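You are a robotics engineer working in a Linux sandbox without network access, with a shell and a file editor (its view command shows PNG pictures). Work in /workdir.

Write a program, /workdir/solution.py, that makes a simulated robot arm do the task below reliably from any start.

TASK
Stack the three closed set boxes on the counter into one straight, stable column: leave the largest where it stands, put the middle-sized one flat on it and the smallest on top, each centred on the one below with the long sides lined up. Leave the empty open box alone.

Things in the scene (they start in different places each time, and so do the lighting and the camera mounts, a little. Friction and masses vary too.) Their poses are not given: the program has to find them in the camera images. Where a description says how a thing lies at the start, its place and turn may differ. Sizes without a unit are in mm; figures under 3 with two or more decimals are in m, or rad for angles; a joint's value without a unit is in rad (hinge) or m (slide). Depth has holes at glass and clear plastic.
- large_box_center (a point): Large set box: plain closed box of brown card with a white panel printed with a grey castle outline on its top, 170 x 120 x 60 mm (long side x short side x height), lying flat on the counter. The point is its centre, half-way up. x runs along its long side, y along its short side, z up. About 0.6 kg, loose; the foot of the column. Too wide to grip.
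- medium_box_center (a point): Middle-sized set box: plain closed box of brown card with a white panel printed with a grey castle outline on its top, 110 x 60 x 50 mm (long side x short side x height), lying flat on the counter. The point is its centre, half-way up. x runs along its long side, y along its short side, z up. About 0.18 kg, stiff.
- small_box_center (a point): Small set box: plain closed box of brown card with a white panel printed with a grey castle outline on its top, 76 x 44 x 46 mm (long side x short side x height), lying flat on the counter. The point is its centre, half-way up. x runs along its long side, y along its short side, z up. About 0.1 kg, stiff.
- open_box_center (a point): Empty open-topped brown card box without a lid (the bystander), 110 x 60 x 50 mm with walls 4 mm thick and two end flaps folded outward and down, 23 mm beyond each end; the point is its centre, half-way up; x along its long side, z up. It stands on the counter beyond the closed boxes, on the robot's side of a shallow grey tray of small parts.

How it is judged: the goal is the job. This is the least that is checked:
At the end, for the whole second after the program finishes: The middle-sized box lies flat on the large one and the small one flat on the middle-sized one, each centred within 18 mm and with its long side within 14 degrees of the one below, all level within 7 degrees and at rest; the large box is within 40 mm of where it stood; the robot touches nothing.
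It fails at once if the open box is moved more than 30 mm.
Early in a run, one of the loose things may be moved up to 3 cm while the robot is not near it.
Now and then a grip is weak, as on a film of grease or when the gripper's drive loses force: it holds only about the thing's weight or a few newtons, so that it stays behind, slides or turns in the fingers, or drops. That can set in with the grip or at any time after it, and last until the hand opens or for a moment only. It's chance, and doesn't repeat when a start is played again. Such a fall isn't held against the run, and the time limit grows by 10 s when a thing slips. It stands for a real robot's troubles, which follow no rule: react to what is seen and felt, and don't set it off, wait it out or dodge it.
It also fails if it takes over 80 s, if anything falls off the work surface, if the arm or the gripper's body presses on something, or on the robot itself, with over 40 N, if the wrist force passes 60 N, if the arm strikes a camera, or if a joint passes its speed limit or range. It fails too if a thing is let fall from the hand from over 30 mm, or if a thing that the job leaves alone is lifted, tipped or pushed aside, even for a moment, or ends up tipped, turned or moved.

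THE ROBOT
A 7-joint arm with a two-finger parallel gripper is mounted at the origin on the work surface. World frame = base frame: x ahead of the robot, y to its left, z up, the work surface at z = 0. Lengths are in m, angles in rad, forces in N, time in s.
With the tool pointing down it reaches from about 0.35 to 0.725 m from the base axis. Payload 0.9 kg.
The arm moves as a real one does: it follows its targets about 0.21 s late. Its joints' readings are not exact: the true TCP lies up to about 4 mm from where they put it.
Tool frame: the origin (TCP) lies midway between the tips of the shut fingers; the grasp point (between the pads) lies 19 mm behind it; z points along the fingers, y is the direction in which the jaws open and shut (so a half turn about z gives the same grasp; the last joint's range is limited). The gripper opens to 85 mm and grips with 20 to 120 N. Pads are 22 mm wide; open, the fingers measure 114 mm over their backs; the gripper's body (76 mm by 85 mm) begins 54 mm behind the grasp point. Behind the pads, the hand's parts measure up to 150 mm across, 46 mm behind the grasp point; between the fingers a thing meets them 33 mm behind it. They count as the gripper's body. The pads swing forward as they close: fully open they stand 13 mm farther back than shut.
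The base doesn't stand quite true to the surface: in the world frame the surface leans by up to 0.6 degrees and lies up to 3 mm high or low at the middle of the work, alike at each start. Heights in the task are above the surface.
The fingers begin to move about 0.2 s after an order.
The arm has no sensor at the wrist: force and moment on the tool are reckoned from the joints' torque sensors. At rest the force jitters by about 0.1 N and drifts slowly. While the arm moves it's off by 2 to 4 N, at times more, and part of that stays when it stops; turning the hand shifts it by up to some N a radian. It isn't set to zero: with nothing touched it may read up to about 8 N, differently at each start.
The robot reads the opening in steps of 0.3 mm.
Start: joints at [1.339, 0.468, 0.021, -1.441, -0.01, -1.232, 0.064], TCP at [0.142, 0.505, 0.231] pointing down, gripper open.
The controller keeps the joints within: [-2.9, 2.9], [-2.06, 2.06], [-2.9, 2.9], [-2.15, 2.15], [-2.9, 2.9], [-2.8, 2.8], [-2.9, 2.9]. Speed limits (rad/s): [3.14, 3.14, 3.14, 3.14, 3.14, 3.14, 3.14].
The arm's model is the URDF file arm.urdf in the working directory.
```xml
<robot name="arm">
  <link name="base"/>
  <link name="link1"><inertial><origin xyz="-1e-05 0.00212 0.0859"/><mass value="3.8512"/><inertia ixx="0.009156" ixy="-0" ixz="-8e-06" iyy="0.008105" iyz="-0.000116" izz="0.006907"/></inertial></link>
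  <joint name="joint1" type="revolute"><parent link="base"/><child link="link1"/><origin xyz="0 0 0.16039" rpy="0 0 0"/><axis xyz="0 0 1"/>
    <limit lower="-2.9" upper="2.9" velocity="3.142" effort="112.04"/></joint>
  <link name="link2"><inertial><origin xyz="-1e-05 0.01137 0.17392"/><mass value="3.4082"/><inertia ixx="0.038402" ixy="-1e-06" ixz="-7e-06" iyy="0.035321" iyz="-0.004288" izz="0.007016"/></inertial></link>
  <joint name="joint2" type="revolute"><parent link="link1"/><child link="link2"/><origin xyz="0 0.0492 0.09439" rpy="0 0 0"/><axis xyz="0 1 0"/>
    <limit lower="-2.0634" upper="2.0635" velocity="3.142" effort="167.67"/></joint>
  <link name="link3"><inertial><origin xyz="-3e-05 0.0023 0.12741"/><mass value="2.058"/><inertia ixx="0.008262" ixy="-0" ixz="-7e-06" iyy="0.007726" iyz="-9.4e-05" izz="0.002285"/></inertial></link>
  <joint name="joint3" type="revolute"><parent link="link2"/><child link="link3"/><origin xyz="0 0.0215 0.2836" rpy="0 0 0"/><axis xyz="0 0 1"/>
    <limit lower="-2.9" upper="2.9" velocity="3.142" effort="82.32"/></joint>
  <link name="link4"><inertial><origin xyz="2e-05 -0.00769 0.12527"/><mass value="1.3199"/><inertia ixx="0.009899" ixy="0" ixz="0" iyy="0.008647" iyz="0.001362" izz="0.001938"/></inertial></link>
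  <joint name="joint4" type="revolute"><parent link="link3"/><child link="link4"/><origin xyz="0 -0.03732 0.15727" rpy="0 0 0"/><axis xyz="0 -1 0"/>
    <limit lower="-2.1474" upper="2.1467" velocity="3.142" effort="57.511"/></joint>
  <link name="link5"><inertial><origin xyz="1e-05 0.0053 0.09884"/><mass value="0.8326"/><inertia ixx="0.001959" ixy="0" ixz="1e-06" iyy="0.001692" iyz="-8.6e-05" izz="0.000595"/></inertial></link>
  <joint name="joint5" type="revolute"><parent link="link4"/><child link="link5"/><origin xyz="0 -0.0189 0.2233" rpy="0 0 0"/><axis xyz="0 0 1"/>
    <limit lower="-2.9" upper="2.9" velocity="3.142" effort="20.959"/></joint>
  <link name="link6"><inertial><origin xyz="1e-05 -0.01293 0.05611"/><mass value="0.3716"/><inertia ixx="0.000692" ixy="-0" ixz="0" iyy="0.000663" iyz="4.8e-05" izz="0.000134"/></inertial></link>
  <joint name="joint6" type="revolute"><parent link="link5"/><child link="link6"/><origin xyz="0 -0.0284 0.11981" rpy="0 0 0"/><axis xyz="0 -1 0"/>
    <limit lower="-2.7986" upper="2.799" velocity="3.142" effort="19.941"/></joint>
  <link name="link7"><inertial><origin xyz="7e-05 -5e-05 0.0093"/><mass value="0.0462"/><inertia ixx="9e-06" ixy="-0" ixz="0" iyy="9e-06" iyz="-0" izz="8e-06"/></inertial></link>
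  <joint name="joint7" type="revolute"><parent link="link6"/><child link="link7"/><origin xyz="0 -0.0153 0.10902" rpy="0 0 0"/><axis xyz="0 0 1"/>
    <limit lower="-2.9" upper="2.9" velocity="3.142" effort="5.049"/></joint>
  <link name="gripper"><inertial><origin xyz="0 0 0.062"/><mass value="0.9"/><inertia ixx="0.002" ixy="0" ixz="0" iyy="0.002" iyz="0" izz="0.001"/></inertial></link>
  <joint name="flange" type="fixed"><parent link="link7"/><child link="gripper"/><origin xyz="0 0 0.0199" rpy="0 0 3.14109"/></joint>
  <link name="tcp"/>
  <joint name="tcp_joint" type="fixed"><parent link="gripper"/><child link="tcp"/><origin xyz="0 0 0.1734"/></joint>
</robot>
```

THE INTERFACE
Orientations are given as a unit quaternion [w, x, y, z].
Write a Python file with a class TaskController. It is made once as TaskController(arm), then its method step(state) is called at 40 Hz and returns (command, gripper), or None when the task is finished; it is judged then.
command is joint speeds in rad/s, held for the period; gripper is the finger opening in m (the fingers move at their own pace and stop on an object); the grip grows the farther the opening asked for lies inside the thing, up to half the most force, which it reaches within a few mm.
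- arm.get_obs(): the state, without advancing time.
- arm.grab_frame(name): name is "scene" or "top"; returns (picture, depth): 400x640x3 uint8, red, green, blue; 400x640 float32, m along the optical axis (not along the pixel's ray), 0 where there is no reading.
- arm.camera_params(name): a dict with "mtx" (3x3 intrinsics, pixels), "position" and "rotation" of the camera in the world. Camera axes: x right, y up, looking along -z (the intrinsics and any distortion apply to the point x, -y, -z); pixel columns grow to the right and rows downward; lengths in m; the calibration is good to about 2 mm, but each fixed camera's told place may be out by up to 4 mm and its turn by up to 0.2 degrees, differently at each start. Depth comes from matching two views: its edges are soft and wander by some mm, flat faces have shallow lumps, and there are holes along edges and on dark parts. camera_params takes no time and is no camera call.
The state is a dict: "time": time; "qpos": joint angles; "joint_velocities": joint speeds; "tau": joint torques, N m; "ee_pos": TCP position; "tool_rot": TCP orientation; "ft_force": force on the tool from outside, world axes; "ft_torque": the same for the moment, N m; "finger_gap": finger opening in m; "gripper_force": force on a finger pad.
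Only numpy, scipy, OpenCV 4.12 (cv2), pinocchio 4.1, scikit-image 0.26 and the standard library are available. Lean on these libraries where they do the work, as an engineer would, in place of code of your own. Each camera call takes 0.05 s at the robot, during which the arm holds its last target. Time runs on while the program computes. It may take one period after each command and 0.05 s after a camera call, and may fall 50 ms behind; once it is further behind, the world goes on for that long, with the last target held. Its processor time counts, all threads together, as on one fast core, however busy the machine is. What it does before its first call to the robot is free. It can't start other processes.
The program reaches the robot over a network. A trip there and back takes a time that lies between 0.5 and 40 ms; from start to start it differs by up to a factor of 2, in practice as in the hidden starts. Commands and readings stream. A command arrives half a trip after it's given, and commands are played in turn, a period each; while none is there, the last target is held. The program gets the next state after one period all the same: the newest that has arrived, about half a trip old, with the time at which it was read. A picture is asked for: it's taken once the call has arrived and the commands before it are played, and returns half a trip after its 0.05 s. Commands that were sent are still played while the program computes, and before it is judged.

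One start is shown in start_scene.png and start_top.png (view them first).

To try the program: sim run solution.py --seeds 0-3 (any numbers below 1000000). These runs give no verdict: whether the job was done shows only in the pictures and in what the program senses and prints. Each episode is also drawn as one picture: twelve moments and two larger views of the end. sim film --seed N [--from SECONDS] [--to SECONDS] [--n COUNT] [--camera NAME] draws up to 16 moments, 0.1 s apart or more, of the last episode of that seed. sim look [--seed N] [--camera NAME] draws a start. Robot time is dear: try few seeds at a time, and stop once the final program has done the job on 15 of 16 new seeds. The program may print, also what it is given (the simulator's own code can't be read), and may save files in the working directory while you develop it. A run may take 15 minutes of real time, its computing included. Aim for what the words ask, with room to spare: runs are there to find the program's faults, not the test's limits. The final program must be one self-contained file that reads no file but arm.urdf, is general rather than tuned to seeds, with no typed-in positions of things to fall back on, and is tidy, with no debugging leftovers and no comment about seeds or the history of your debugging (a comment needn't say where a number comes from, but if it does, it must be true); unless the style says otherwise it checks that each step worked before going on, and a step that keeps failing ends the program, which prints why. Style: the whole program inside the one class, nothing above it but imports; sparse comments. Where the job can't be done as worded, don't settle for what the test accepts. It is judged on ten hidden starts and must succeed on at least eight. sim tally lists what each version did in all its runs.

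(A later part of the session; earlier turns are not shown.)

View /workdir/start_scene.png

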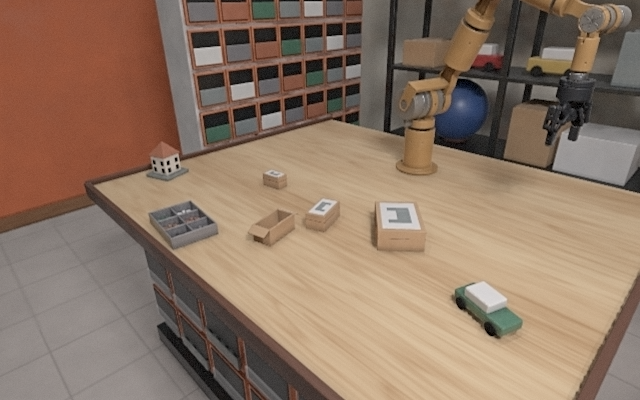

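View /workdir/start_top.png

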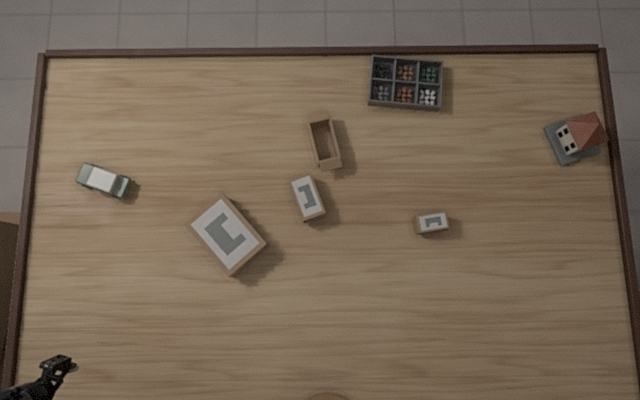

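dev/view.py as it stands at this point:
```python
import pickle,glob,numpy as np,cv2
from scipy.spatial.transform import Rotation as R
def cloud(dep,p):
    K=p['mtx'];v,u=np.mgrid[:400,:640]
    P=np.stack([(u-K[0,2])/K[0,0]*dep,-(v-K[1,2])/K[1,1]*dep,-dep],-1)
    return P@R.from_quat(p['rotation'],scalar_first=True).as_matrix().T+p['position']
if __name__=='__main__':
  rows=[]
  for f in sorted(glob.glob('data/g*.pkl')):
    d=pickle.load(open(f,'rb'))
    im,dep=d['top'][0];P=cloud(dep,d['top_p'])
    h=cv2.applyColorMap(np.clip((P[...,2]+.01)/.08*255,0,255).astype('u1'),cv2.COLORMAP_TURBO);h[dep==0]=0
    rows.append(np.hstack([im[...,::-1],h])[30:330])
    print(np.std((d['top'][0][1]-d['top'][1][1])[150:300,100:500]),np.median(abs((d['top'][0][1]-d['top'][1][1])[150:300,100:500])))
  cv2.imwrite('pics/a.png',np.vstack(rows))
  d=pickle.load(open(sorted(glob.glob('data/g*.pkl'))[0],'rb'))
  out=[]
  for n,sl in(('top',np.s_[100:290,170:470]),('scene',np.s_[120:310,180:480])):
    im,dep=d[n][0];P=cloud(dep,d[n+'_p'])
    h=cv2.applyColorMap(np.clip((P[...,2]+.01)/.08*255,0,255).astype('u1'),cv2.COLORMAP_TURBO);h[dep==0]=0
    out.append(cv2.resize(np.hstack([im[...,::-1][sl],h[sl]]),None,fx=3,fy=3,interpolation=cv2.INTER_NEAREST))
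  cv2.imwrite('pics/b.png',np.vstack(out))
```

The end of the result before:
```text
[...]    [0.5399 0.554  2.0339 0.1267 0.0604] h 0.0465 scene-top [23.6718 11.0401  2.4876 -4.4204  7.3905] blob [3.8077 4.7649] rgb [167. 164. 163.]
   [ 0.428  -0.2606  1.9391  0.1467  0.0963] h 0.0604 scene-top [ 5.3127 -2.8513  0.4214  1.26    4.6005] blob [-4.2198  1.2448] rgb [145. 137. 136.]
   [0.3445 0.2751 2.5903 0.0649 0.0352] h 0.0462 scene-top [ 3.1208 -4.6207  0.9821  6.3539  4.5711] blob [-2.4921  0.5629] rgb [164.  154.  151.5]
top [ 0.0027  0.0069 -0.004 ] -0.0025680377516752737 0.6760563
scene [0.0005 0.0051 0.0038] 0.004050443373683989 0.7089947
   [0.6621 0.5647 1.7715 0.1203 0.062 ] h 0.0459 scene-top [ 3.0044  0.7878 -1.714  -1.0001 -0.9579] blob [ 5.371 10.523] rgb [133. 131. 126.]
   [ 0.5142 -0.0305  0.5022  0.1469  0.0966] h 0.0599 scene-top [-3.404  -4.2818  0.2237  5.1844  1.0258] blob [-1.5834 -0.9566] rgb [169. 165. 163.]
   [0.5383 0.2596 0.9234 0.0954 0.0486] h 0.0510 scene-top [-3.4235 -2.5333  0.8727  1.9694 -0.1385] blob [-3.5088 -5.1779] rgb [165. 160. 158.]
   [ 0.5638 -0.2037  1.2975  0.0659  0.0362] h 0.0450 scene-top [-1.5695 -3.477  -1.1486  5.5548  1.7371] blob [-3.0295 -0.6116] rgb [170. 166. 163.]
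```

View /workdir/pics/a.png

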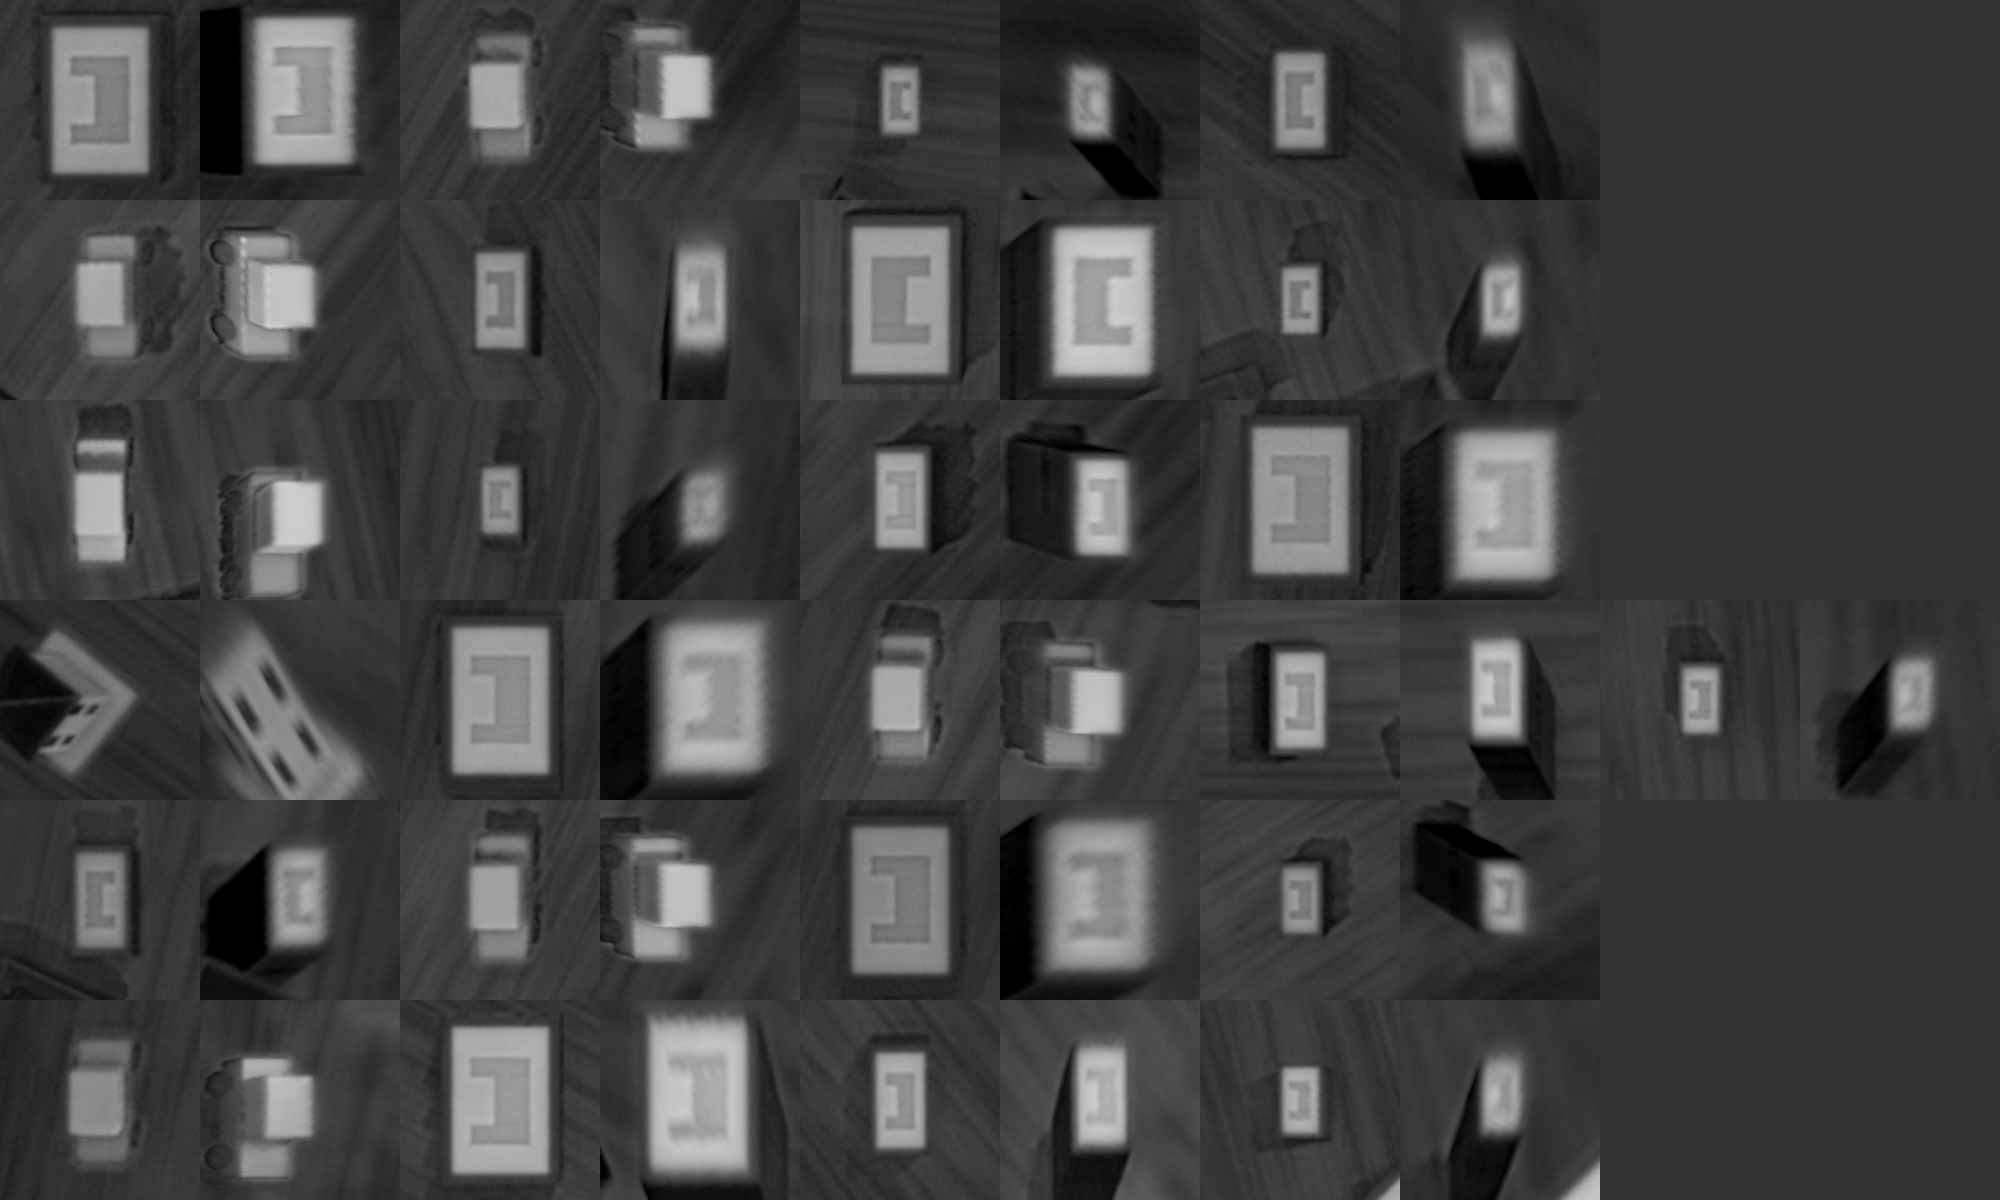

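```bash
cd /workdir; cat > solution.py <<'E'
from types import SimpleNamespace

import cv2
import numpy as np
import pinocchio as pin
from scipy import ndimage
from scipy.spatial import cKDTree
from scipy.spatial.transform import Rotation


class TaskController:
    """Stacks the set boxes: look, move one box, look again, until the column is straight.

    A box pose is (x, y, yaw, height of its top above the counter), as the top camera sees it.
    A hand pose is (azimuth, radius, z, yaw) of the TCP, with the fingers pointing down.
    """

    DT = 0.025
    SIZE = {"large": (0.170, 0.120, 0.060), "medium": (0.110, 0.060, 0.050), "small": (0.076, 0.044, 0.046)}
    PANEL = np.array([0.86, 0.80])  # share of the top that the white panel covers
    OPEN = 0.085
    TIP_DEPTH = 0.036  # TCP below the top of a gripped box
    CLEARANCE = 0.035  # under a carried box
    TRAVEL_Z = 0.21
    PARK_AZIMUTH = 1.25
    TIME_LIMIT = 80.0
    MAX_TRIES = 5

    def __init__(self, arm):
        self.model = pin.buildModelFromUrdf("arm.urdf")
        self.data = self.model.createData()
        self.tcp = self.model.getFrameId("tcp")
        self.arm = arm
        self.cameras = {}
        self.boxes = {}
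        self.side_view = {}
        self.obstacles = None
        self.camera_shift = None
        self.place_bias = np.zeros(2)
        self.grip = self.OPEN
        self.job = self.run()

    def step(self, state):
        self.state = state
        try:
            return next(self.job), self.grip
        except StopIteration:
            return None

    # Task

    def run(self):
        self.q = np.array(self.state["qpos"])
        x, y, z = self.state["ee_pos"]
        axis = Rotation.from_quat(self.state["tool_rot"], scalar_first=True).apply([1, 0, 0])
        self.hand = np.array([np.arctan2(y, x), np.hypot(x, y), z, np.arctan2(axis[1], axis[0])])
        try:
            yield from self.build_column()
            self.log("done: the column stands straight")
        except RuntimeError as error:
            self.log(f"stopped: {error}")
        yield from self.wait(0.2)

    def build_column(self):
        tries = {"medium": 0, "small": 0}
        placed = None
        while True:
            yield from self.survey()
            if placed and tries[placed[0]] == 1:
                self.learn_bias(*placed)
            for name, base in (("medium", "large"), ("small", "medium")):
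                if not self.is_stacked(name, base, strict=tries[name] <= 1 and self.state["time"] < 45):
                    break
            else:
                return
            tries[name] += 1
            if tries[name] > self.MAX_TRIES:
                raise RuntimeError(f"the {name} box is still not in place after {self.MAX_TRIES} tries")
            placed = (name, base) if (yield from self.transfer(name, base)) else None
            yield from self.park()

    def offset(self, name, base):
        """Shift along and across the base box, turn, and gap above it."""
        upper, lower = self.boxes[name], self.boxes[base]
        along, across = (upper[:2] - lower[:2]) @ self.rot2(lower[2])
        return along, across, self.wrap(upper[2] - lower[2]), upper[3] - self.SIZE[name][2] - lower[3]

    def is_stacked(self, name, base, strict):
        along, across, turn, gap = self.offset(name, base)
        shift = np.hypot(along, across)
        if abs(gap) > 0.008:
            return False
        self.log(f"{name} on {base}: {shift * 1e3:.1f} mm off centre, turned {np.degrees(turn):.1f} deg")
        max_shift, max_turn = (0.008, 4) if strict else (0.012, 7)
        return shift < max_shift and abs(np.degrees(turn)) < max_turn

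    def learn_bias(self, name, base):
        """The jaws centre a box, so what it is off across them is the camera-to-hand error there."""
        _, across, _, gap = self.offset(name, base)
        if abs(gap) < 0.008 and abs(across) < 0.014:
            self.place_bias -= self.rot2(self.boxes[base][2]) @ [0, across]

    def transfer(self, name, base):
        """One try at putting a box on its base; True if it was set down there."""
        box, width = self.boxes[name], self.SIZE[name][1]
        others = self.obstacles[self.distance_to(self.obstacles, box, self.SIZE[name]) > 0.010]
        slide, opening = self.choose_grasp(name, others)
        yaw, final_yaw = self.choose_yaws(box, self.boxes[base])
        self.log(f"picking the {name} box")

        self.grip = opening
        grasp = self.hand_pose(box, yaw, slide)
        yield from self.travel(self.raised(grasp, self.TIP_DEPTH + 0.045))
        if self.has_moved(name):
            self.log(f"the {name} box has moved")
            return False
        if not (yield from self.lower(grasp[2], 0.06, 15.0)) is None:
            self.log("the fingers met something on the way down")
            return False
        self.grip = width - 0.015
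        yield from self.wait_for_fingers()
        if not self.holds(name):
            self.log(f"no grip on the {name} box")
            yield from self.release(opening)
            return False

        goal = self.boxes[base] + [0, 0, 0, self.SIZE[name][2]]
        place = self.hand_pose(goal, final_yaw, slide * np.sign(np.cos(yaw - box[2]) * np.cos(final_yaw - goal[2])))
        path = self.carry_path(name, base, grasp, place, others)
        yield from self.move(path, 0.25, until=lambda: not self.holds(name))
        touch = None
        if self.holds(name):
            touch = yield from self.set_down(name, place[2])
        if not self.holds(name):
            self.log(f"the {name} box slipped out of the hand")
            yield from self.wait(0.5)
            return False
        if touch is None:
            raise RuntimeError(f"felt nothing under the {name} box; keeping hold of it")
        self.log(f"{name} touched down {(touch - place[2]) * 1e3:.1f} mm above the expected height")
        yield from self.release(min(self.OPEN, width + 0.025))
        return True

    def set_down(self, name, z):
        def lost():
            return not self.holds(name)

        return (yield from self.lower(z - 0.015, 0.012, 6.0, until=lost))

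    def holds(self, name):
        return abs(self.state["finger_gap"] - self.SIZE[name][1]) < 0.007

    def release(self, opening):
        self.grip = opening
        yield from self.wait_for_fingers()

    def log(self, text):
        print(f"{self.state['time']:5.1f} s  {text}")

    # Planning

    def choose_grasp(self, name, others):
        """Shift along the box and jaw opening that leave the fingers the most room."""
        box, width = self.boxes[name], self.SIZE[name][1]
        near = others[others[:, 2] > box[3] - self.TIP_DEPTH - 0.005]
        options = []
        for slide in np.linspace(-0.015, 0.015, 7):
            centre = box + [*self.rot2(box[2]) @ [slide, 0], 0, 0]
            for opening in np.arange(self.OPEN, width + 0.011, -0.003):
                outside = self.distance_to(near, centre, (0.028, opening + 0.029)).min(initial=1.0)
                room = min(outside, (opening - width) / 2)
                options.append((room - 0.2 * abs(slide), room, slide, opening))
        _, room, slide, opening = max(options)
        self.log(f"grasp room {room * 1e3:.1f} slide {slide * 1e3:.0f} opening {opening * 1e3:.0f}")
        if room < 0.002:
            raise RuntimeError(f"no room for the fingers beside the {name} box")
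        return slide, opening

    def choose_yaws(self, box, base):
        """Hand yaws for picking and placing, with little wrist turn and well inside its range."""
        start, end = np.arctan2(box[1], box[0]), np.arctan2(base[1], base[0])
        first, last = self.wrap(box[2] - start), self.wrap(base[2] - end)
        turns = (-np.pi, 0, np.pi)
        pairs = [(first + a, last + b) for a in turns for b in turns if max(abs(first + a), abs(last + b)) < 2.5]
        first, last = min(pairs, key=lambda p: abs(end + p[1] - start - p[0]) + 0.2 * abs(p[0]))
        return start + first, end + last

    def hand_pose(self, box, yaw, slide):
        xy = box[:2] + self.camera_shift + self.rot2(box[2]) @ [slide, 0]
        if np.linalg.norm(box[:2] - self.boxes["large"][:2]) < 0.08:
            xy = xy + self.place_bias
        counter = np.average([c.plane @ [*xy, 1] for c in self.cameras.values()])
        return np.array([np.arctan2(xy[1], xy[0]), np.hypot(*xy), counter + box[3] - self.TIP_DEPTH, yaw])

    def carry_path(self, name, base, start, end, others):
        """A low path that bows towards the robot to keep from passing over other things."""
        length, width, height = self.SIZE[name]
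        reach = np.hypot(length, width) / 2
        s = np.linspace(0, 1, 40)
        tree = cKDTree(others[self.distance_to(others, self.boxes["large"], self.SIZE["large"]) > 0.012, :2])
        options = []
        for bow in np.arange(0, 0.25, 0.03):
            path = start + np.outer(s, end - start)
            path[:, 1] = np.maximum(path[:, 1] - bow * np.sin(np.pi * s), min(0.35, start[1], end[1]))
            xy = self.cartesian(path)[:, :2] - self.camera_shift
            steps = np.r_[0, np.cumsum(np.linalg.norm(np.diff(xy, axis=0), axis=1))]
            crowding = np.maximum(reach + 0.03 - tree.query(xy)[0], 0)
            options.append((steps[-1] * (1 + 100 * crowding.mean()), path, xy, steps))
        _, path, xy, steps = min(options, key=lambda option: option[0])
        below = cKDTree(others[:, :2]).query_ball_point(xy, reach + 0.03)
        need = np.array([others[i, 2].max(initial=0.0) for i in below])
        bottom = self.boxes[name][3] - height
        need[0], need[-1] = max(need[0], bottom), max(need[-1], self.boxes[base][3])
        ramp = (need - 0.7 * np.abs(steps[:, None] - steps)).max(axis=1)
        path[:, 2] = start[2] - bottom + ramp + self.CLEARANCE
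        return [*path, self.raised(end, self.CLEARANCE)]

    # Motion

    def travel(self, goal):
        """Up, round at a height that clears everything, and down to the goal."""
        rise = self.hand.copy()
        rise[2] = max(rise[2], min(self.TRAVEL_Z, rise[2] + 0.10))
        high = [np.array([p[0], min(p[1], 0.68), max(self.TRAVEL_Z, p[2]), p[3]]) for p in (self.hand, goal)]
        yield from self.move([rise, *high, goal], 0.5)

    def park(self):
        yield from self.move([self.raised(self.hand, 0.055)], 0.15, settle=False)
        azimuth = np.copysign(self.PARK_AZIMUTH, self.boxes["small"][1] + self.boxes["large"][1])
        self.grip = self.OPEN
        yield from self.travel(np.array([azimuth, 0.5, self.TRAVEL_Z, azimuth]))

    def move(self, waypoints, speed, until=lambda: False, settle=True):
        points = np.array([self.hand, *waypoints])
        delta = np.diff(points, axis=0)
        length = np.linalg.norm(delta[:, :3] * np.c_[points[1:, 1], np.ones((len(delta), 2))], axis=1)
        turn = np.maximum(np.abs(delta[:, 3]), np.abs(delta[:, 3] - delta[:, 0]))
        times = np.r_[0, np.cumsum(np.maximum(length / speed, turn / (4 * speed)) + 1e-6)]
        window = np.hanning(18)
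        ticks = np.arange(-len(window), times[-1] / self.DT + len(window) + 1) * self.DT
        poses = [np.convolve(np.interp(ticks, times, p), window / window.sum(), "valid") for p in points.T]
        for pose in np.transpose(poses):
            if until():
                break
            yield self.track(pose)
        if settle:
            yield from self.wait(0.3)

    def lower(self, z, speed, force, until=lambda: False):
        """Straight down to z; gives the height of a contact on the way, or None."""
        rest = self.state["ft_force"][2]
        elapsed, tail = 0.0, 0.3
        while tail > 0 and not until():
            if self.state["ft_force"][2] - rest > force:
                touch = self.state["ee_pos"][2]
                yield self.track(self.raised(self.hand, touch - self.hand[2]))
                yield from self.wait(0.2)
                return touch
            elapsed += self.DT
            drop = min(speed * min(1, elapsed / 0.2) * self.DT, self.hand[2] - z)
            tail -= self.DT * (drop < 1e-6)
            yield self.track(self.raised(self.hand, -drop))
        return None

    def track(self, pose):
        """Joint speeds that bring the arm's target to the hand pose in one period."""
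        position = self.cartesian(pose)
        rotation = pin.rpy.rpyToMatrix(np.pi, 0, pose[3])
        q = self.q.copy()
        for _ in range(3):
            jacobian = pin.computeFrameJacobian(self.model, self.data, q, self.tcp, pin.LOCAL_WORLD_ALIGNED)
            frame = pin.updateFramePlacement(self.model, self.data, self.tcp)
            error = np.r_[position - frame.translation, pin.log3(rotation @ frame.rotation.T)]
            posture = -0.02 * q * [0, 0, 1, 0, 1, 0, 0]
            q += posture + jacobian.T @ np.linalg.solve(jacobian @ jacobian.T + 1e-4 * np.eye(6), error - jacobian @ posture)
            q = np.clip(q, self.model.lowerPositionLimit + 0.03, self.model.upperPositionLimit - 0.03)
        speeds = (q - self.q) / self.DT
        speeds /= max(1.0, np.abs(speeds).max() / 2.4)
        self.q = self.q + speeds * self.DT
        self.hand = pose
        return speeds

    def wait(self, seconds):
        for _ in range(round(seconds / self.DT)):
            yield self.track(self.hand)

    def wait_for_fingers(self):
        yield from self.wait(0.35)
        for _ in range(12):
            gap = self.state["finger_gap"]
            yield from self.wait(0.125)
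            if abs(self.state["finger_gap"] - gap) < 0.0005:
                return

    # Vision

    def survey(self):
        """Finds the boxes and everything in the way; the arm must be parked."""
        for _ in range(3):
            top, side = self.look("top"), self.look("scene")
            found = {name: self.find_box(top, name) for name in self.SIZE}
            missing = [name for name, pose in found.items() if pose is None]
            if not missing:
                break
            yield from self.wait(0.5)
        else:
            raise RuntimeError(f"cannot see the {missing[0]} box lying flat with its panel up")
        self.boxes = found
        points = np.dstack([top.points[..., :2], top.height])[::2, ::2]
        self.obstacles = points[(points[..., 2] > 0.012) & (points[..., 2] < 0.17)]
        self.side_view = {}
        for name, pose in found.items():
            seen, score, visible = self.fit_panel(side, name, pose, 0.021)
            if score > 0.3 and visible > 0.8:
                self.side_view[name] = seen
        if self.camera_shift is None:
            shifts = [seen[:2] - found[name][:2] for name, seen in self.side_view.items()]
            self.camera_shift = 0.35 * np.median(shifts or [np.zeros(2)], axis=0)

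    def has_moved(self, name):
        """Compares the scene camera's view of a box with that at the last survey."""
        if name not in self.side_view:
            return False
        before = self.side_view[name]
        now, score, visible = self.fit_panel(self.look("scene"), name, before, 0.036)
        self.log(f"recheck {name} {np.round((now - before) * 1e3, 1)} {score:.2f} {visible:.2f}")
        return visible > 0.6 and (np.linalg.norm(now[:2] - before[:2]) > 0.004 or abs(now[2] - before[2]) > 0.1)

    def look(self, name):
        picture, depth = self.arm.grab_frame(name)
        depth = cv2.medianBlur(depth, 3)
        if name not in self.cameras:
            self.cameras[name] = self.calibrate(name, picture, depth)
        camera = self.cameras[name]
        points = camera.position + camera.rays * depth[..., None]
        height = np.where(depth > 0, points[..., 2] - points[..., :2] @ camera.plane[:2] - camera.plane[2], -1)
        red, blue = picture[..., 0].astype(np.float32), picture[..., 2].astype(np.float32)
        white = blue - camera.tint * red  # about zero on wood and card, in light or shade
        return SimpleNamespace(camera=camera, points=points, height=height, red=red, white=white)

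    def calibrate(self, name, picture, depth):
        """Pixel rays, and the counter's plane and colour as this camera sees them."""
        params = self.arm.camera_params(name)
        axes = Rotation.from_quat(params["rotation"], scalar_first=True).as_matrix() * [1, -1, -1]
        to_pixel = params["mtx"] @ axes.T
        v, u = np.indices(depth.shape)
        rays = (np.dstack([u, v, np.ones_like(u)]) @ np.linalg.inv(to_pixel).T).astype(np.float32)
        position = np.float32(params["position"])
        points = (position + rays * depth[..., None])[::3, ::3].reshape(-1, 3)
        colours = picture[::3, ::3].reshape(-1, 3)
        basis = np.c_[points[:, :2], np.ones(len(points))]
        work_area = (points[:, 0] > 0.2) & (np.hypot(points[:, 0], points[:, 1]) < 0.8)
        plane = np.zeros(3)
        for band in (0.02, 0.008, 0.006):
            counter = work_area & (np.abs(basis @ plane - points[:, 2]) < band)
            if counter.sum() < 500:
                raise RuntimeError(f"the {name} camera does not see the counter")
            plane = np.linalg.lstsq(basis[counter], points[counter, 2], rcond=None)[0]
        tint = float(np.median(colours[counter, 2] / (colours[counter, 0] + 1.0)))
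        return SimpleNamespace(position=position, rays=rays, to_pixel=to_pixel, plane=np.float32(plane), tint=tint)

    def find_box(self, view, name):
        """The best fit among the level white patches of the right size and the box's last pose."""
        smooth = cv2.blur(view.height, (3, 3))
        level = cv2.morphologyEx(smooth, cv2.MORPH_GRADIENT, np.ones((3, 3))) < 0.012
        labels, _ = ndimage.label(level & (view.white > 0.15 * view.red) & (smooth > 0.035) & (smooth < 0.17))
        guesses = [self.boxes[name]] if name in self.boxes else []
        for index, window in enumerate(ndimage.find_objects(labels), 1):
            patch = labels[window] == index
            if patch.sum() < 80:
                continue
            centre, sides, angle = cv2.minAreaRect(np.ascontiguousarray(view.points[window][patch, :2]))
            if np.abs(sorted(sides, reverse=True) - self.PANEL * self.SIZE[name][:2]).max() < 0.016:
                yaw = np.radians(angle) + np.pi / 2 * (sides[0] < sides[1])
                guesses.append(np.array([*centre, yaw, np.median(view.height[window][patch])]))
        best, best_score = None, 0.4
        for guess in guesses:
            pose, score, visible = self.fit_panel(view, name, guess, 0.009)
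            if visible > 0.3 and score > best_score:
                best, best_score = pose, score
        return best

    def fit_panel(self, view, name, guess, span):
        """Fits the panel's outline; gives the pose, its edge contrast and the share of it in view."""
        half = self.PANEL * self.SIZE[name][:2] / 2
        t, one = np.linspace(-0.85, 0.85, 10), np.ones(10)
        outline = np.c_[np.r_[t, t, one, -one], np.r_[one, -one, t, t]]
        normal = np.trunc(outline)
        marks = np.array([outline * half - 0.0025 * normal, outline * half + 0.0025 * normal])
        camera = view.camera

        def contrast(poses):
            turned = np.einsum("ijn,smj->nsmi", self.rot2(poses[:, 2]), marks, optimize=True)
            xy = poses[:, None, None, :2] + turned
            z = camera.plane @ [*guess[:2], 1] + guess[3] + (xy - guess[:2]) @ camera.plane[:2]
            pixel = (np.concatenate([xy, z[..., None]], axis=-1) - camera.position).reshape(-1, 3) @ camera.to_pixel.T
            grid = np.float32(pixel[:, :2] / pixel[:, 2:]).reshape(len(poses), -1, 2)
            white, red, height = (
                cv2.remap(image, grid, None, cv2.INTER_LINEAR).reshape(len(poses), 2, -1)
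                for image in (view.white, view.red, view.height)
            )
            clear = height.max(axis=1) < guess[3] + 0.02
            on_top = clear & (height[:, 0] > guess[3] - 0.025)
            full = (1 - camera.tint) * np.maximum(red[:, 0], 40)
            return (on_top * (white[:, 0] - white[:, 1]) / full).sum(axis=1), clear.sum(axis=1)

        pose = guess.copy()
        step = np.array([0.003, 0.003, 0.07, 0])
        for reach in (round(span / 0.003), 2, 2, 2):
            shifts = np.mgrid[-reach:reach + 1, -reach:reach + 1, -2:3, :1].reshape(4, -1).T
            poses = pose + shifts * step
            total, count = contrast(poses)
            best = np.argmax(total)
            pose, step = poses[best], step / 2.5
        return pose, total[best] / max(count[best], 1), count[best] / len(outline)

    # Geometry

    @staticmethod
    def rot2(angle):
        return np.array([[np.cos(angle), -np.sin(angle)], [np.sin(angle), np.cos(angle)]])

    @staticmethod
    def wrap(angle):
        return (angle + np.pi / 2) % np.pi - np.pi / 2

    @staticmethod
    def raised(pose, dz):
        return pose + [0, 0, dz, 0]

    @staticmethod
    def cartesian(pose):
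        azimuth, radius, z = pose.T[:3]
        return np.array([radius * np.cos(azimuth), radius * np.sin(azimuth), z]).T

    def distance_to(self, points, pose, size):
        """Horizontal distance from points to a rectangle."""
        local = (points[:, :2] - pose[:2]) @ self.rot2(pose[2])
        return np.linalg.norm(np.maximum(np.abs(local) - np.array(size[:2]) / 2, 0), axis=1)
E
cat > dev/offline.py <<'E'
import sys,pickle,glob,time,numpy as np
sys.path.insert(0,'.')
from solution import TaskController as T
np.set_printoptions(precision=4,suppress=True,linewidth=150)
class A:
    def __init__(s,d):s.d=d;s.i=0
    def grab_frame(s,n):s.i+=1;return s.d[n][s.i%len(s.d[n])]
    def camera_params(s,n):return s.d[n+'_p']
for f in sorted(glob.glob('data/g*.pkl')):
    d=pickle.load(open(f,'rb'));c=T(A(d));c.state=d['st']
    of=c.fit_panel
    def fp(v,n,g,s):
        r=of(v,n,g,s);print('   ',n,s,r[0],'%.2f %.2f'%r[1:]);return r
    c.fit_panel=fp
    t=time.process_time();list(c.survey());print(f,time.process_time()-t,c.camera_shift)
    for n in('medium','small'):
        t=time.process_time();c.has_moved(n);c.choose_grasp(n,c.obstacles[c.distance_to(c.obstacles,c.boxes[n],c.SIZE[n])>.01]);print(time.process_time()-t)
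E
OPENBLAS_NUM_THREADS=1 python3 dev/offline.py
```

```text
    large 0.009 [0.5511 0.2953 2.1356 0.0598] 0.51 1.00
    medium 0.009 [0.5559 0.549  2.1464 0.0544] 0.35 1.00
    medium 0.009 [ 0.4772 -0.4181  0.6298  0.0489] 0.51 1.00
    small 0.009 [0.565  0.0343 0.1127 0.0457] 0.50 1.00
    large 0.021 [0.553  0.2858 2.1356 0.0598] 0.41 1.00
    medium 0.021 [ 0.485  -0.4246  0.6466  0.0489] 0.22 1.00
    small 0.021 [0.568  0.0248 0.1127 0.0457] 0.30 1.00
data/g0_71975.pkl 0.17656977299999999 [ 0.0007 -0.0033]
  0.0 s  grasp room 0.0 slide 0 opening 85
Traceback (most recent call last):
  File "/workdir/dev/offline.py", line 17, in <module>
    t=time.process_time();c.has_moved(n);c.choose_grasp(n,c.obstacles[c.distance_to(c.obstacles,c.boxes[n],c.SIZE[n])>.01]);print(time.process_time()-t)
                                         ~~~~~~~~~~~~~~^^^^^^^^^^^^^^^^^^^^^^^^^^^^^^^^^^^^^^^^^^^^^^^^^^^^^^^^^^^^^^^^^^^^
  File "/workdir/solution.py", line 176, in choose_grasp
    raise RuntimeError(f"no room for the fingers beside the {name} box")
RuntimeError: no room for the fingers beside the medium box
```

```bash
cd /workdir; python3 - <<'E'
s=open('solution.py').read()
s=s.replace('''        others = self.obstacles[self.distance_to(self.obstacles, box, self.SIZE[name]) > 0.010]
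''','''        others = self.without(self.obstacles, name)
''')
s=s.replace('''cKDTree(others[self.distance_to(others, self.boxes["large"], self.SIZE["large"]) > 0.012, :2])''','''cKDTree(self.without(self.without(others, "large"), base)[:, :2])''')
s=s.replace('''    def has_moved(self''','''    def without(self, points, name):
        """The points that are not of this box, nor of the blur that trails behind its edges."""
        box, eye = self.boxes[name], self.cameras["top"].position
        at_top = points + (eye - points) * ((box[3] - points[:, 2]) / (eye[2] - points[:, 2]))[:, None]
        distance = np.min([self.distance_to(p, box, self.SIZE[name]) for p in (points, at_top)], axis=0)
        return points[(distance > 0.013) | (points[:, 2] > box[3] + 0.015)]

    def has_moved(self''')
a=s.index('            centre, sides, angle = cv2');b=s.index('        best, best_score')
s=s[:a]+'''            xy, red = np.ascontiguousarray(view.points[window][patch, :2]), view.red[window][patch]
            centre, sides, angle = cv2.minAreaRect(xy)
            yaw = np.radians(angle) + np.pi / 2 * (sides[0] < sides[1])
            sides = np.array([max(sides), min(sides)])
            if np.abs(sides - self.PANEL * self.SIZE[name][:2]).max() > 0.016:
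                continue
            inner = np.abs((xy - centre) @ self.rot2(yaw) / sides).max(axis=1) < 0.25
            has_castle = inner.any() and np.percentile(red[inner], 30) < 0.85 * np.percentile(red[~inner], 70)
            if has_castle:
                guesses.append(np.array([*centre, yaw, np.median(view.height[window][patch])]))
'''+s[b:]
s=s.replace("best, best_score = None, 0.4","best, best_score = None, 0.28").replace("score > 0.3 and visible > 0.8","score > 0.15 and visible > 0.8")
open('solution.py','w').write(s)
E
sed -i 's/c.obstacles\[c.distance_to.*>.01\]/c.without(c.obstacles,n)/' dev/offline.py
OPENBLAS_NUM_THREADS=1 python3 dev/offline.py
```

```text
    large 0.009 [0.5511 0.2953 2.1356 0.0598] 0.51 1.00
    medium 0.009 [ 0.4772 -0.4181  0.6298  0.0489] 0.51 1.00
    small 0.009 [0.565  0.0343 0.1127 0.0457] 0.50 1.00
    large 0.021 [0.553  0.2858 2.1356 0.0598] 0.41 1.00
    medium 0.021 [ 0.485  -0.4246  0.6466  0.0489] 0.22 1.00
    small 0.021 [0.568  0.0248 0.1127 0.0457] 0.30 1.00
data/g0_71975.pkl 0.10444236000000001 [ 0.0011 -0.0033]
    medium 0.036 [ 0.4832 -0.427   0.6791  0.0489] 0.23 1.00
  0.0 s  recheck medium [-1.8 -2.4 32.5  0. ] 0.23 1.00
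  0.0 s  grasp room 12.5 slide 0 opening 85
0.039280455999999964
    small 0.036 [0.5684 0.0246 0.1217 0.0457] 0.31 1.00
  0.0 s  recheck small [ 0.4 -0.2  9.   0. ] 0.31 1.00
  0.0 s  grasp room 20.5 slide 0 opening 85
0.048671462000000054
    large 0.009 [0.5308 0.2491 1.6334 0.0597] 0.57 1.00
    medium 0.009 [ 0.5657 -0.258   1.0867  0.0506] 0.57 1.00
    small 0.009 [0.5317 0.0199 1.2452 0.0454] 0.56 1.00
    large 0.021 [0.5278 0.2501 1.6379 0.0597] 0.37 1.00
    medium 0.021 [ 0.5673 -0.2543  1.0934  0.0506] 0.26 1.00
    small 0.021 [0.531  0.02   1.2497 0.0454] 0.32 1.00
data/g1_71980.pkl 0.09952745800000007 [-0.0003  0.0003]
    medium 0.036 [ 0.5669 -0.2564  1.0979  0.0506] 0.29 1.00
  0.0 s  recheck medium [-0.5 -2.1  4.5  0. ] 0.29 1.00
  0.0 s  grasp room 12.5 slide 0 opening 85
0.04133328000000003
    small 0.036 [0.5312 0.021  1.2497 0.0454] 0.32 1.00
  0.0 s  recheck small [0.2 1.  0.  0. ] 0.32 1.00
  0.0 s  grasp room 20.5 slide 0 opening 85
0.044467535
    large 0.009 [0.4699 0.0337 1.7417 0.0608] 0.52 1.00
    medium 0.009 [0.5224 0.3821 2.3147 0.0501] 0.51 1.00
    small 0.009 [ 0.5641 -0.2343  1.7683  0.0466] 0.49 1.00
    large 0.021 [0.4661 0.0391 1.7204 0.0608] 0.29 1.00
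    medium 0.021 [0.5171 0.3863 2.3259 0.0501] 0.42 1.00
    small 0.021 [ 0.5643 -0.2265  1.8573  0.0466] 0.22 1.00
data/g2_71997.pkl 0.107443328 [-0.0013  0.0019]
    medium 0.036 [0.5171 0.3863 2.3259 0.0501] 0.39 1.00
  0.0 s  recheck medium [0. 0. 0. 0.] 0.39 1.00
  0.0 s  grasp room 12.5 slide 0 opening 85
0.039095663
    small 0.036 [ 0.5636 -0.224   1.8108  0.0466] 0.21 1.00
  0.0 s  recheck small [ -0.7   2.5 -46.5   0. ] 0.21 1.00
  0.0 s  grasp room 20.5 slide 0 opening 85
0.05301359200000011
    large 0.009 [ 0.5167 -0.2734  1.8273  0.0604] 0.54 1.00
    medium 0.009 [0.515  0.4073 3.1365 0.0492] 0.50 1.00
    small 0.009 [0.4683 0.0047 1.4246 0.045 ] 0.47 1.00
    large 0.021 [ 0.5089 -0.2768  1.8184  0.0604] 0.20 1.00
    medium 0.021 [0.5035 0.4038 3.1197 0.0492] 0.36 1.00
    small 0.021 [ 0.4586 -0.      1.4016  0.045 ] 0.19 1.00
data/g3_72012.pkl 0.10890654100000008 [-0.0034 -0.0012]
    medium 0.036 [0.5035 0.4038 3.1197 0.0492] 0.36 1.00
  0.0 s  recheck medium [0. 0. 0. 0.] 0.36 1.00
  0.0 s  grasp room 12.5 slide 0 opening 85
0.03484178199999999
    small 0.036 [ 0.4568 -0.0005  1.4262  0.045 ] 0.23 1.00
  0.0 s  recheck small [-1.9 -0.5 24.6  0. ] 0.23 1.00
  0.0 s  grasp room 20.5 slide 0 opening 85
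0.04596298599999993
    large 0.009 [ 0.428  -0.2606  1.9395  0.0604] 0.52 1.00
    medium 0.009 [ 0.6201 -0.012   1.7862  0.0506] 0.44 1.00
    small 0.009 [0.3446 0.2746 2.5991 0.0462] 0.46 1.00
    large 0.021 [ 0.4361 -0.2626  2.0028  0.0604] 0.19 1.00
    medium 0.021 [ 0.63   -0.0115  1.8539  0.0506] 0.25 1.00
    small 0.021 [0.3511 0.2703 2.6327 0.0462] 0.26 1.00
data/g4_78102.pkl 0.11262561599999987 [ 0.0028 -0.0007]
    medium 0.036 [ 0.6298 -0.0127  1.8349  0.0506] 0.26 1.00
  0.0 s  recheck medium [ -0.2  -1.3 -19.    0. ] 0.26 1.00
  0.0 s  grasp room 12.5 slide 0 opening 85
0.03840414499999989
    small 0.036 [0.3494 0.2719 2.6635 0.0462] 0.25 1.00
  0.0 s  recheck small [-1.7  1.7 30.8  0. ] 0.25 1.00
  0.0 s  grasp room 20.5 slide 0 opening 85
0.05028276499999995
    large 0.009 [ 0.5143 -0.0305  0.5039  0.0604] 0.56 1.00
    medium 0.009 [0.5378 0.2596 0.9244 0.0515] 0.54 1.00
    small 0.009 [ 0.5641 -0.2038  1.2922  0.0449] 0.54 1.00
    large 0.021 [ 0.5124 -0.0332  0.4972  0.0604] 0.29 1.00
    medium 0.021 [0.5388 0.2612 0.9333 0.0515] 0.37 1.00
    small 0.021 [ 0.5625 -0.2071  1.3224  0.0449] 0.28 1.00
data/g5_78131.pkl 0.12848405200000013 [-0.0006 -0.0009]
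    medium 0.036 [0.5386 0.261  0.9333 0.0515] 0.36 1.00
  0.0 s  recheck medium [-0.2 -0.2  0.   0. ] 0.36 1.00
  0.0 s  grasp room 12.5 slide 0 opening 85
0.044116029
    small 0.036 [ 0.5618 -0.2069  1.272   0.0449] 0.28 1.00
  0.0 s  recheck small [ -0.7   0.2 -50.4   0. ] 0.28 1.00
  0.0 s  grasp room 20.5 slide 0 opening 85
0.05557828600000003
```

```bash
cd /workdir; python3 - <<'E'
s=open('solution.py').read()
a=s.index('        def contrast(poses)');b=s.index('    # Geometry')
s=s[:a]+'''        def sample(poses, *images):
            xy = poses[:, None, None, :2] + np.einsum("ijn,smj->nsmi", self.rot2(poses[:, 2]), marks, optimize=True)
            z = xy @ camera.plane[:2] + camera.plane[2] + guess[3]
            pixel = (np.concatenate([xy, z[..., None]], axis=-1) - camera.position).reshape(-1, 3) @ camera.to_pixel.T
            grid = np.float32(pixel[:, :2] / pixel[:, 2:]).reshape(len(poses), -1, 2)
            return [cv2.remap(image, grid, None, cv2.INTER_LINEAR).reshape(len(poses), 2, -1) for image in images]

        pose = guess
        step = np.array([0.003, 0.003, 0.07, 0])
        for reach in (round(span / 0.003), 3, 2, 2):
            poses = pose + step * np.mgrid[-reach:reach + 1, -reach:reach + 1, -2:3, :1].reshape(4, -1).T
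            white, height = sample(poses, view.white, view.height)
            clear = height.max(axis=1) < guess[3] + 0.02
            edges = (clear * (white[:, 0] - white[:, 1])).sum(axis=1)
            best = np.argmax(edges)
            pose, step = poses[best], step / 2.5
        clear = clear[best]
        if not clear.any() or np.median(height[best, 0, clear]) < guess[3] - 0.025:
            return pose, 0.0, clear.mean()
        full = (1 - camera.tint) * sample(pose[None], view.red)[0][0, 0, clear].sum()
        return pose, edges[best] / (full + 1), clear.mean()

'''+s[b:]
open('solution.py','w').write(s)
E
OPENBLAS_NUM_THREADS=1 python3 dev/offline.py | grep -v -e grasp -e 0.036
cat > dev/mk.py <<'E'
# builds dev/dbg.py = solution + recording
import sys
s=open('solution.py').read().replace('class TaskController','class Base')
s+='''

import pickle, time, os
class TaskController(Base):
    def __init__(self, arm):
        super().__init__(arm); self.rec=[]; self.frames=[]; self.msgs=[]; outer=self
        class W:
            def grab_frame(s,n):
                r=arm.grab_frame(n); outer.frames.append((outer.state['time'],n,r,dict(outer.boxes))); return r
            def camera_params(s,n): return arm.camera_params(n)
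        self.arm=W()
    def log(self,t):
        super().log(t); self.msgs.append((self.state['time'],t))
    def step(self, st):
        r=super().step(st)
        self.rec.append(np.r_[st['time'],st['ee_pos'],self.cartesian(self.hand),st['ft_force'],st['finger_gap'],st['gripper_force'],self.grip,st['ft_torque'],st['qpos'],self.q])
        if r is None:
            n='data/r_%d_%d.pkl'%(time.time()%100000,abs(self.rec[0][7])*1000)
            pickle.dump(dict(rec=np.array(self.rec),frames=self.frames,msgs=self.msgs,p={n:self.arm.camera_params(n) for n in('top','scene')}),open(n,'wb')); print(n)
        return r
'''
if len(sys.argv)>1: s+=open(sys.argv[1]).read()
open('dev/dbg.py','w').write(s)
E
python3 dev/mk.py; python3 -c "import matplotlib"
```

```text
    large 0.009 [0.5511 0.2952 2.1356 0.0598] 0.51 1.00
    medium 0.009 [ 0.4772 -0.4181  0.6298  0.0489] 0.51 1.00
    small 0.009 [0.5652 0.0342 0.1105 0.0457] 0.50 1.00
    large 0.021 [0.5529 0.2857 2.1356 0.0598] 0.41 1.00
    medium 0.021 [ 0.4813 -0.4287  0.6421  0.0489] 0.24 1.00
    small 0.021 [0.5675 0.024  0.097  0.0457] 0.32 1.00
data/g0_71975.pkl 0.113105183 [ 0.0008 -0.0036]
  0.0 s  recheck medium [-1.2 -0.7 15.7  0. ] 0.24 1.00
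  0.0 s  recheck small [0.5 0.4 6.7 0. ] 0.32 1.00
0.045516381999999966
    large 0.009 [0.5308 0.2491 1.6334 0.0597] 0.57 1.00
    medium 0.009 [ 0.5657 -0.258   1.0867  0.0506] 0.57 1.00
    small 0.009 [0.5319 0.0201 1.2363 0.0454] 0.56 1.00
    large 0.021 [0.5279 0.2503 1.6379 0.0597] 0.37 1.00
    medium 0.021 [ 0.5666 -0.2566  1.0979  0.0506] 0.30 1.00
    small 0.021 [0.5305 0.0198 1.2363 0.0454] 0.32 1.00
data/g1_71980.pkl 0.10121223800000001 [-0.0005  0.0004]
  0.0 s  recheck medium [0. 0. 0. 0.] 0.30 1.00
0.031128178999999978
  0.0 s  recheck small [0.2 0.2 9.  0. ] 0.32 1.00
0.05272471200000006
    large 0.009 [0.4699 0.0335 1.7372 0.0608] 0.52 1.00
    medium 0.009 [0.5224 0.3821 2.3147 0.0501] 0.51 1.00
    small 0.009 [ 0.5644 -0.2343  1.7571  0.0466] 0.49 1.00
    large 0.021 [0.4648 0.039  1.7372 0.0608] 0.29 1.00
    medium 0.021 [0.5169 0.3861 2.3124 0.0501] 0.42 1.00
    small 0.021 [ 0.5621 -0.2265  1.7627  0.0466] 0.23 1.00
data/g2_71997.pkl 0.14796378500000007 [-0.0018  0.0019]
  0.0 s  recheck medium [ 0.2  0.2 15.7  0. ] 0.42 1.00
0.053372702999999966
  0.0 s  recheck small [ 0.3  0.6 34.7  0. ] 0.23 1.00
0.06026994299999988
    large 0.009 [ 0.5167 -0.2732  1.8318  0.0604] 0.54 1.00
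    medium 0.009 [0.515  0.4073 3.1276 0.0492] 0.50 1.00
    small 0.009 [0.469  0.0049 1.4671 0.045 ] 0.48 1.00
    large 0.021 [ 0.5051 -0.2788  1.8576  0.0604] 0.22 1.00
    medium 0.021 [0.502  0.4031 3.1231 0.0492] 0.38 1.00
    small 0.021 [ 0.456  -0.0012  1.4503  0.045 ] 0.26 1.00
data/g3_72012.pkl 0.15089725300000012 [-0.0045 -0.002 ]
  0.0 s  recheck medium [0. 0. 0. 0.] 0.38 1.00
0.041998841999999925
  0.0 s  recheck small [0. 0. 0. 0.] 0.26 1.00
0.07052199400000014
    large 0.009 [ 0.4282 -0.2606  1.9395  0.0604] 0.52 1.00
    medium 0.009 [ 0.62   -0.0122  1.7817  0.0506] 0.44 1.00
    small 0.009 [0.3446 0.2746 2.5991 0.0462] 0.46 1.00
    large 0.021 [ 0.434  -0.2636  1.972   0.0604] 0.20 1.00
    medium 0.021 [ 0.6236 -0.0144  1.7951  0.0506] 0.28 1.00
    small 0.021 [0.3453 0.2711 2.5599 0.0462] 0.27 1.00
data/g4_78102.pkl 0.151369981 [ 0.0013 -0.0011]
  0.0 s  recheck medium [0. 0. 0. 0.] 0.28 1.00
0.059941193000000004
  0.0 s  recheck small [0.2 0.4 4.5 0. ] 0.27 1.00
0.05816400899999996
    large 0.009 [ 0.5143 -0.0305  0.5039  0.0604] 0.56 1.00
    medium 0.009 [0.5378 0.2592 0.9244 0.0515] 0.54 1.00
    small 0.009 [ 0.5639 -0.2038  1.2922  0.0449] 0.54 1.00
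    large 0.021 [ 0.5113 -0.0342  0.5084  0.0604] 0.30 1.00
    medium 0.021 [0.5375 0.2592 0.9266 0.0515] 0.37 1.00
    small 0.021 [ 0.5607 -0.209   1.2967  0.0449] 0.28 1.00
data/g5_78131.pkl 0.151671718 [-0.0011 -0.0013]
  0.0 s  recheck medium [-0.2 -0.2  9.   0. ] 0.37 1.00
0.05329908299999997
  0.0 s  recheck small [0. 0. 0. 0.] 0.28 1.00
0.06132585799999979
Traceback (most recent call last):
  File "<string>", line 1, in <module>
    import matplotlib
ModuleNotFoundError: No module named 'matplotlib'
```

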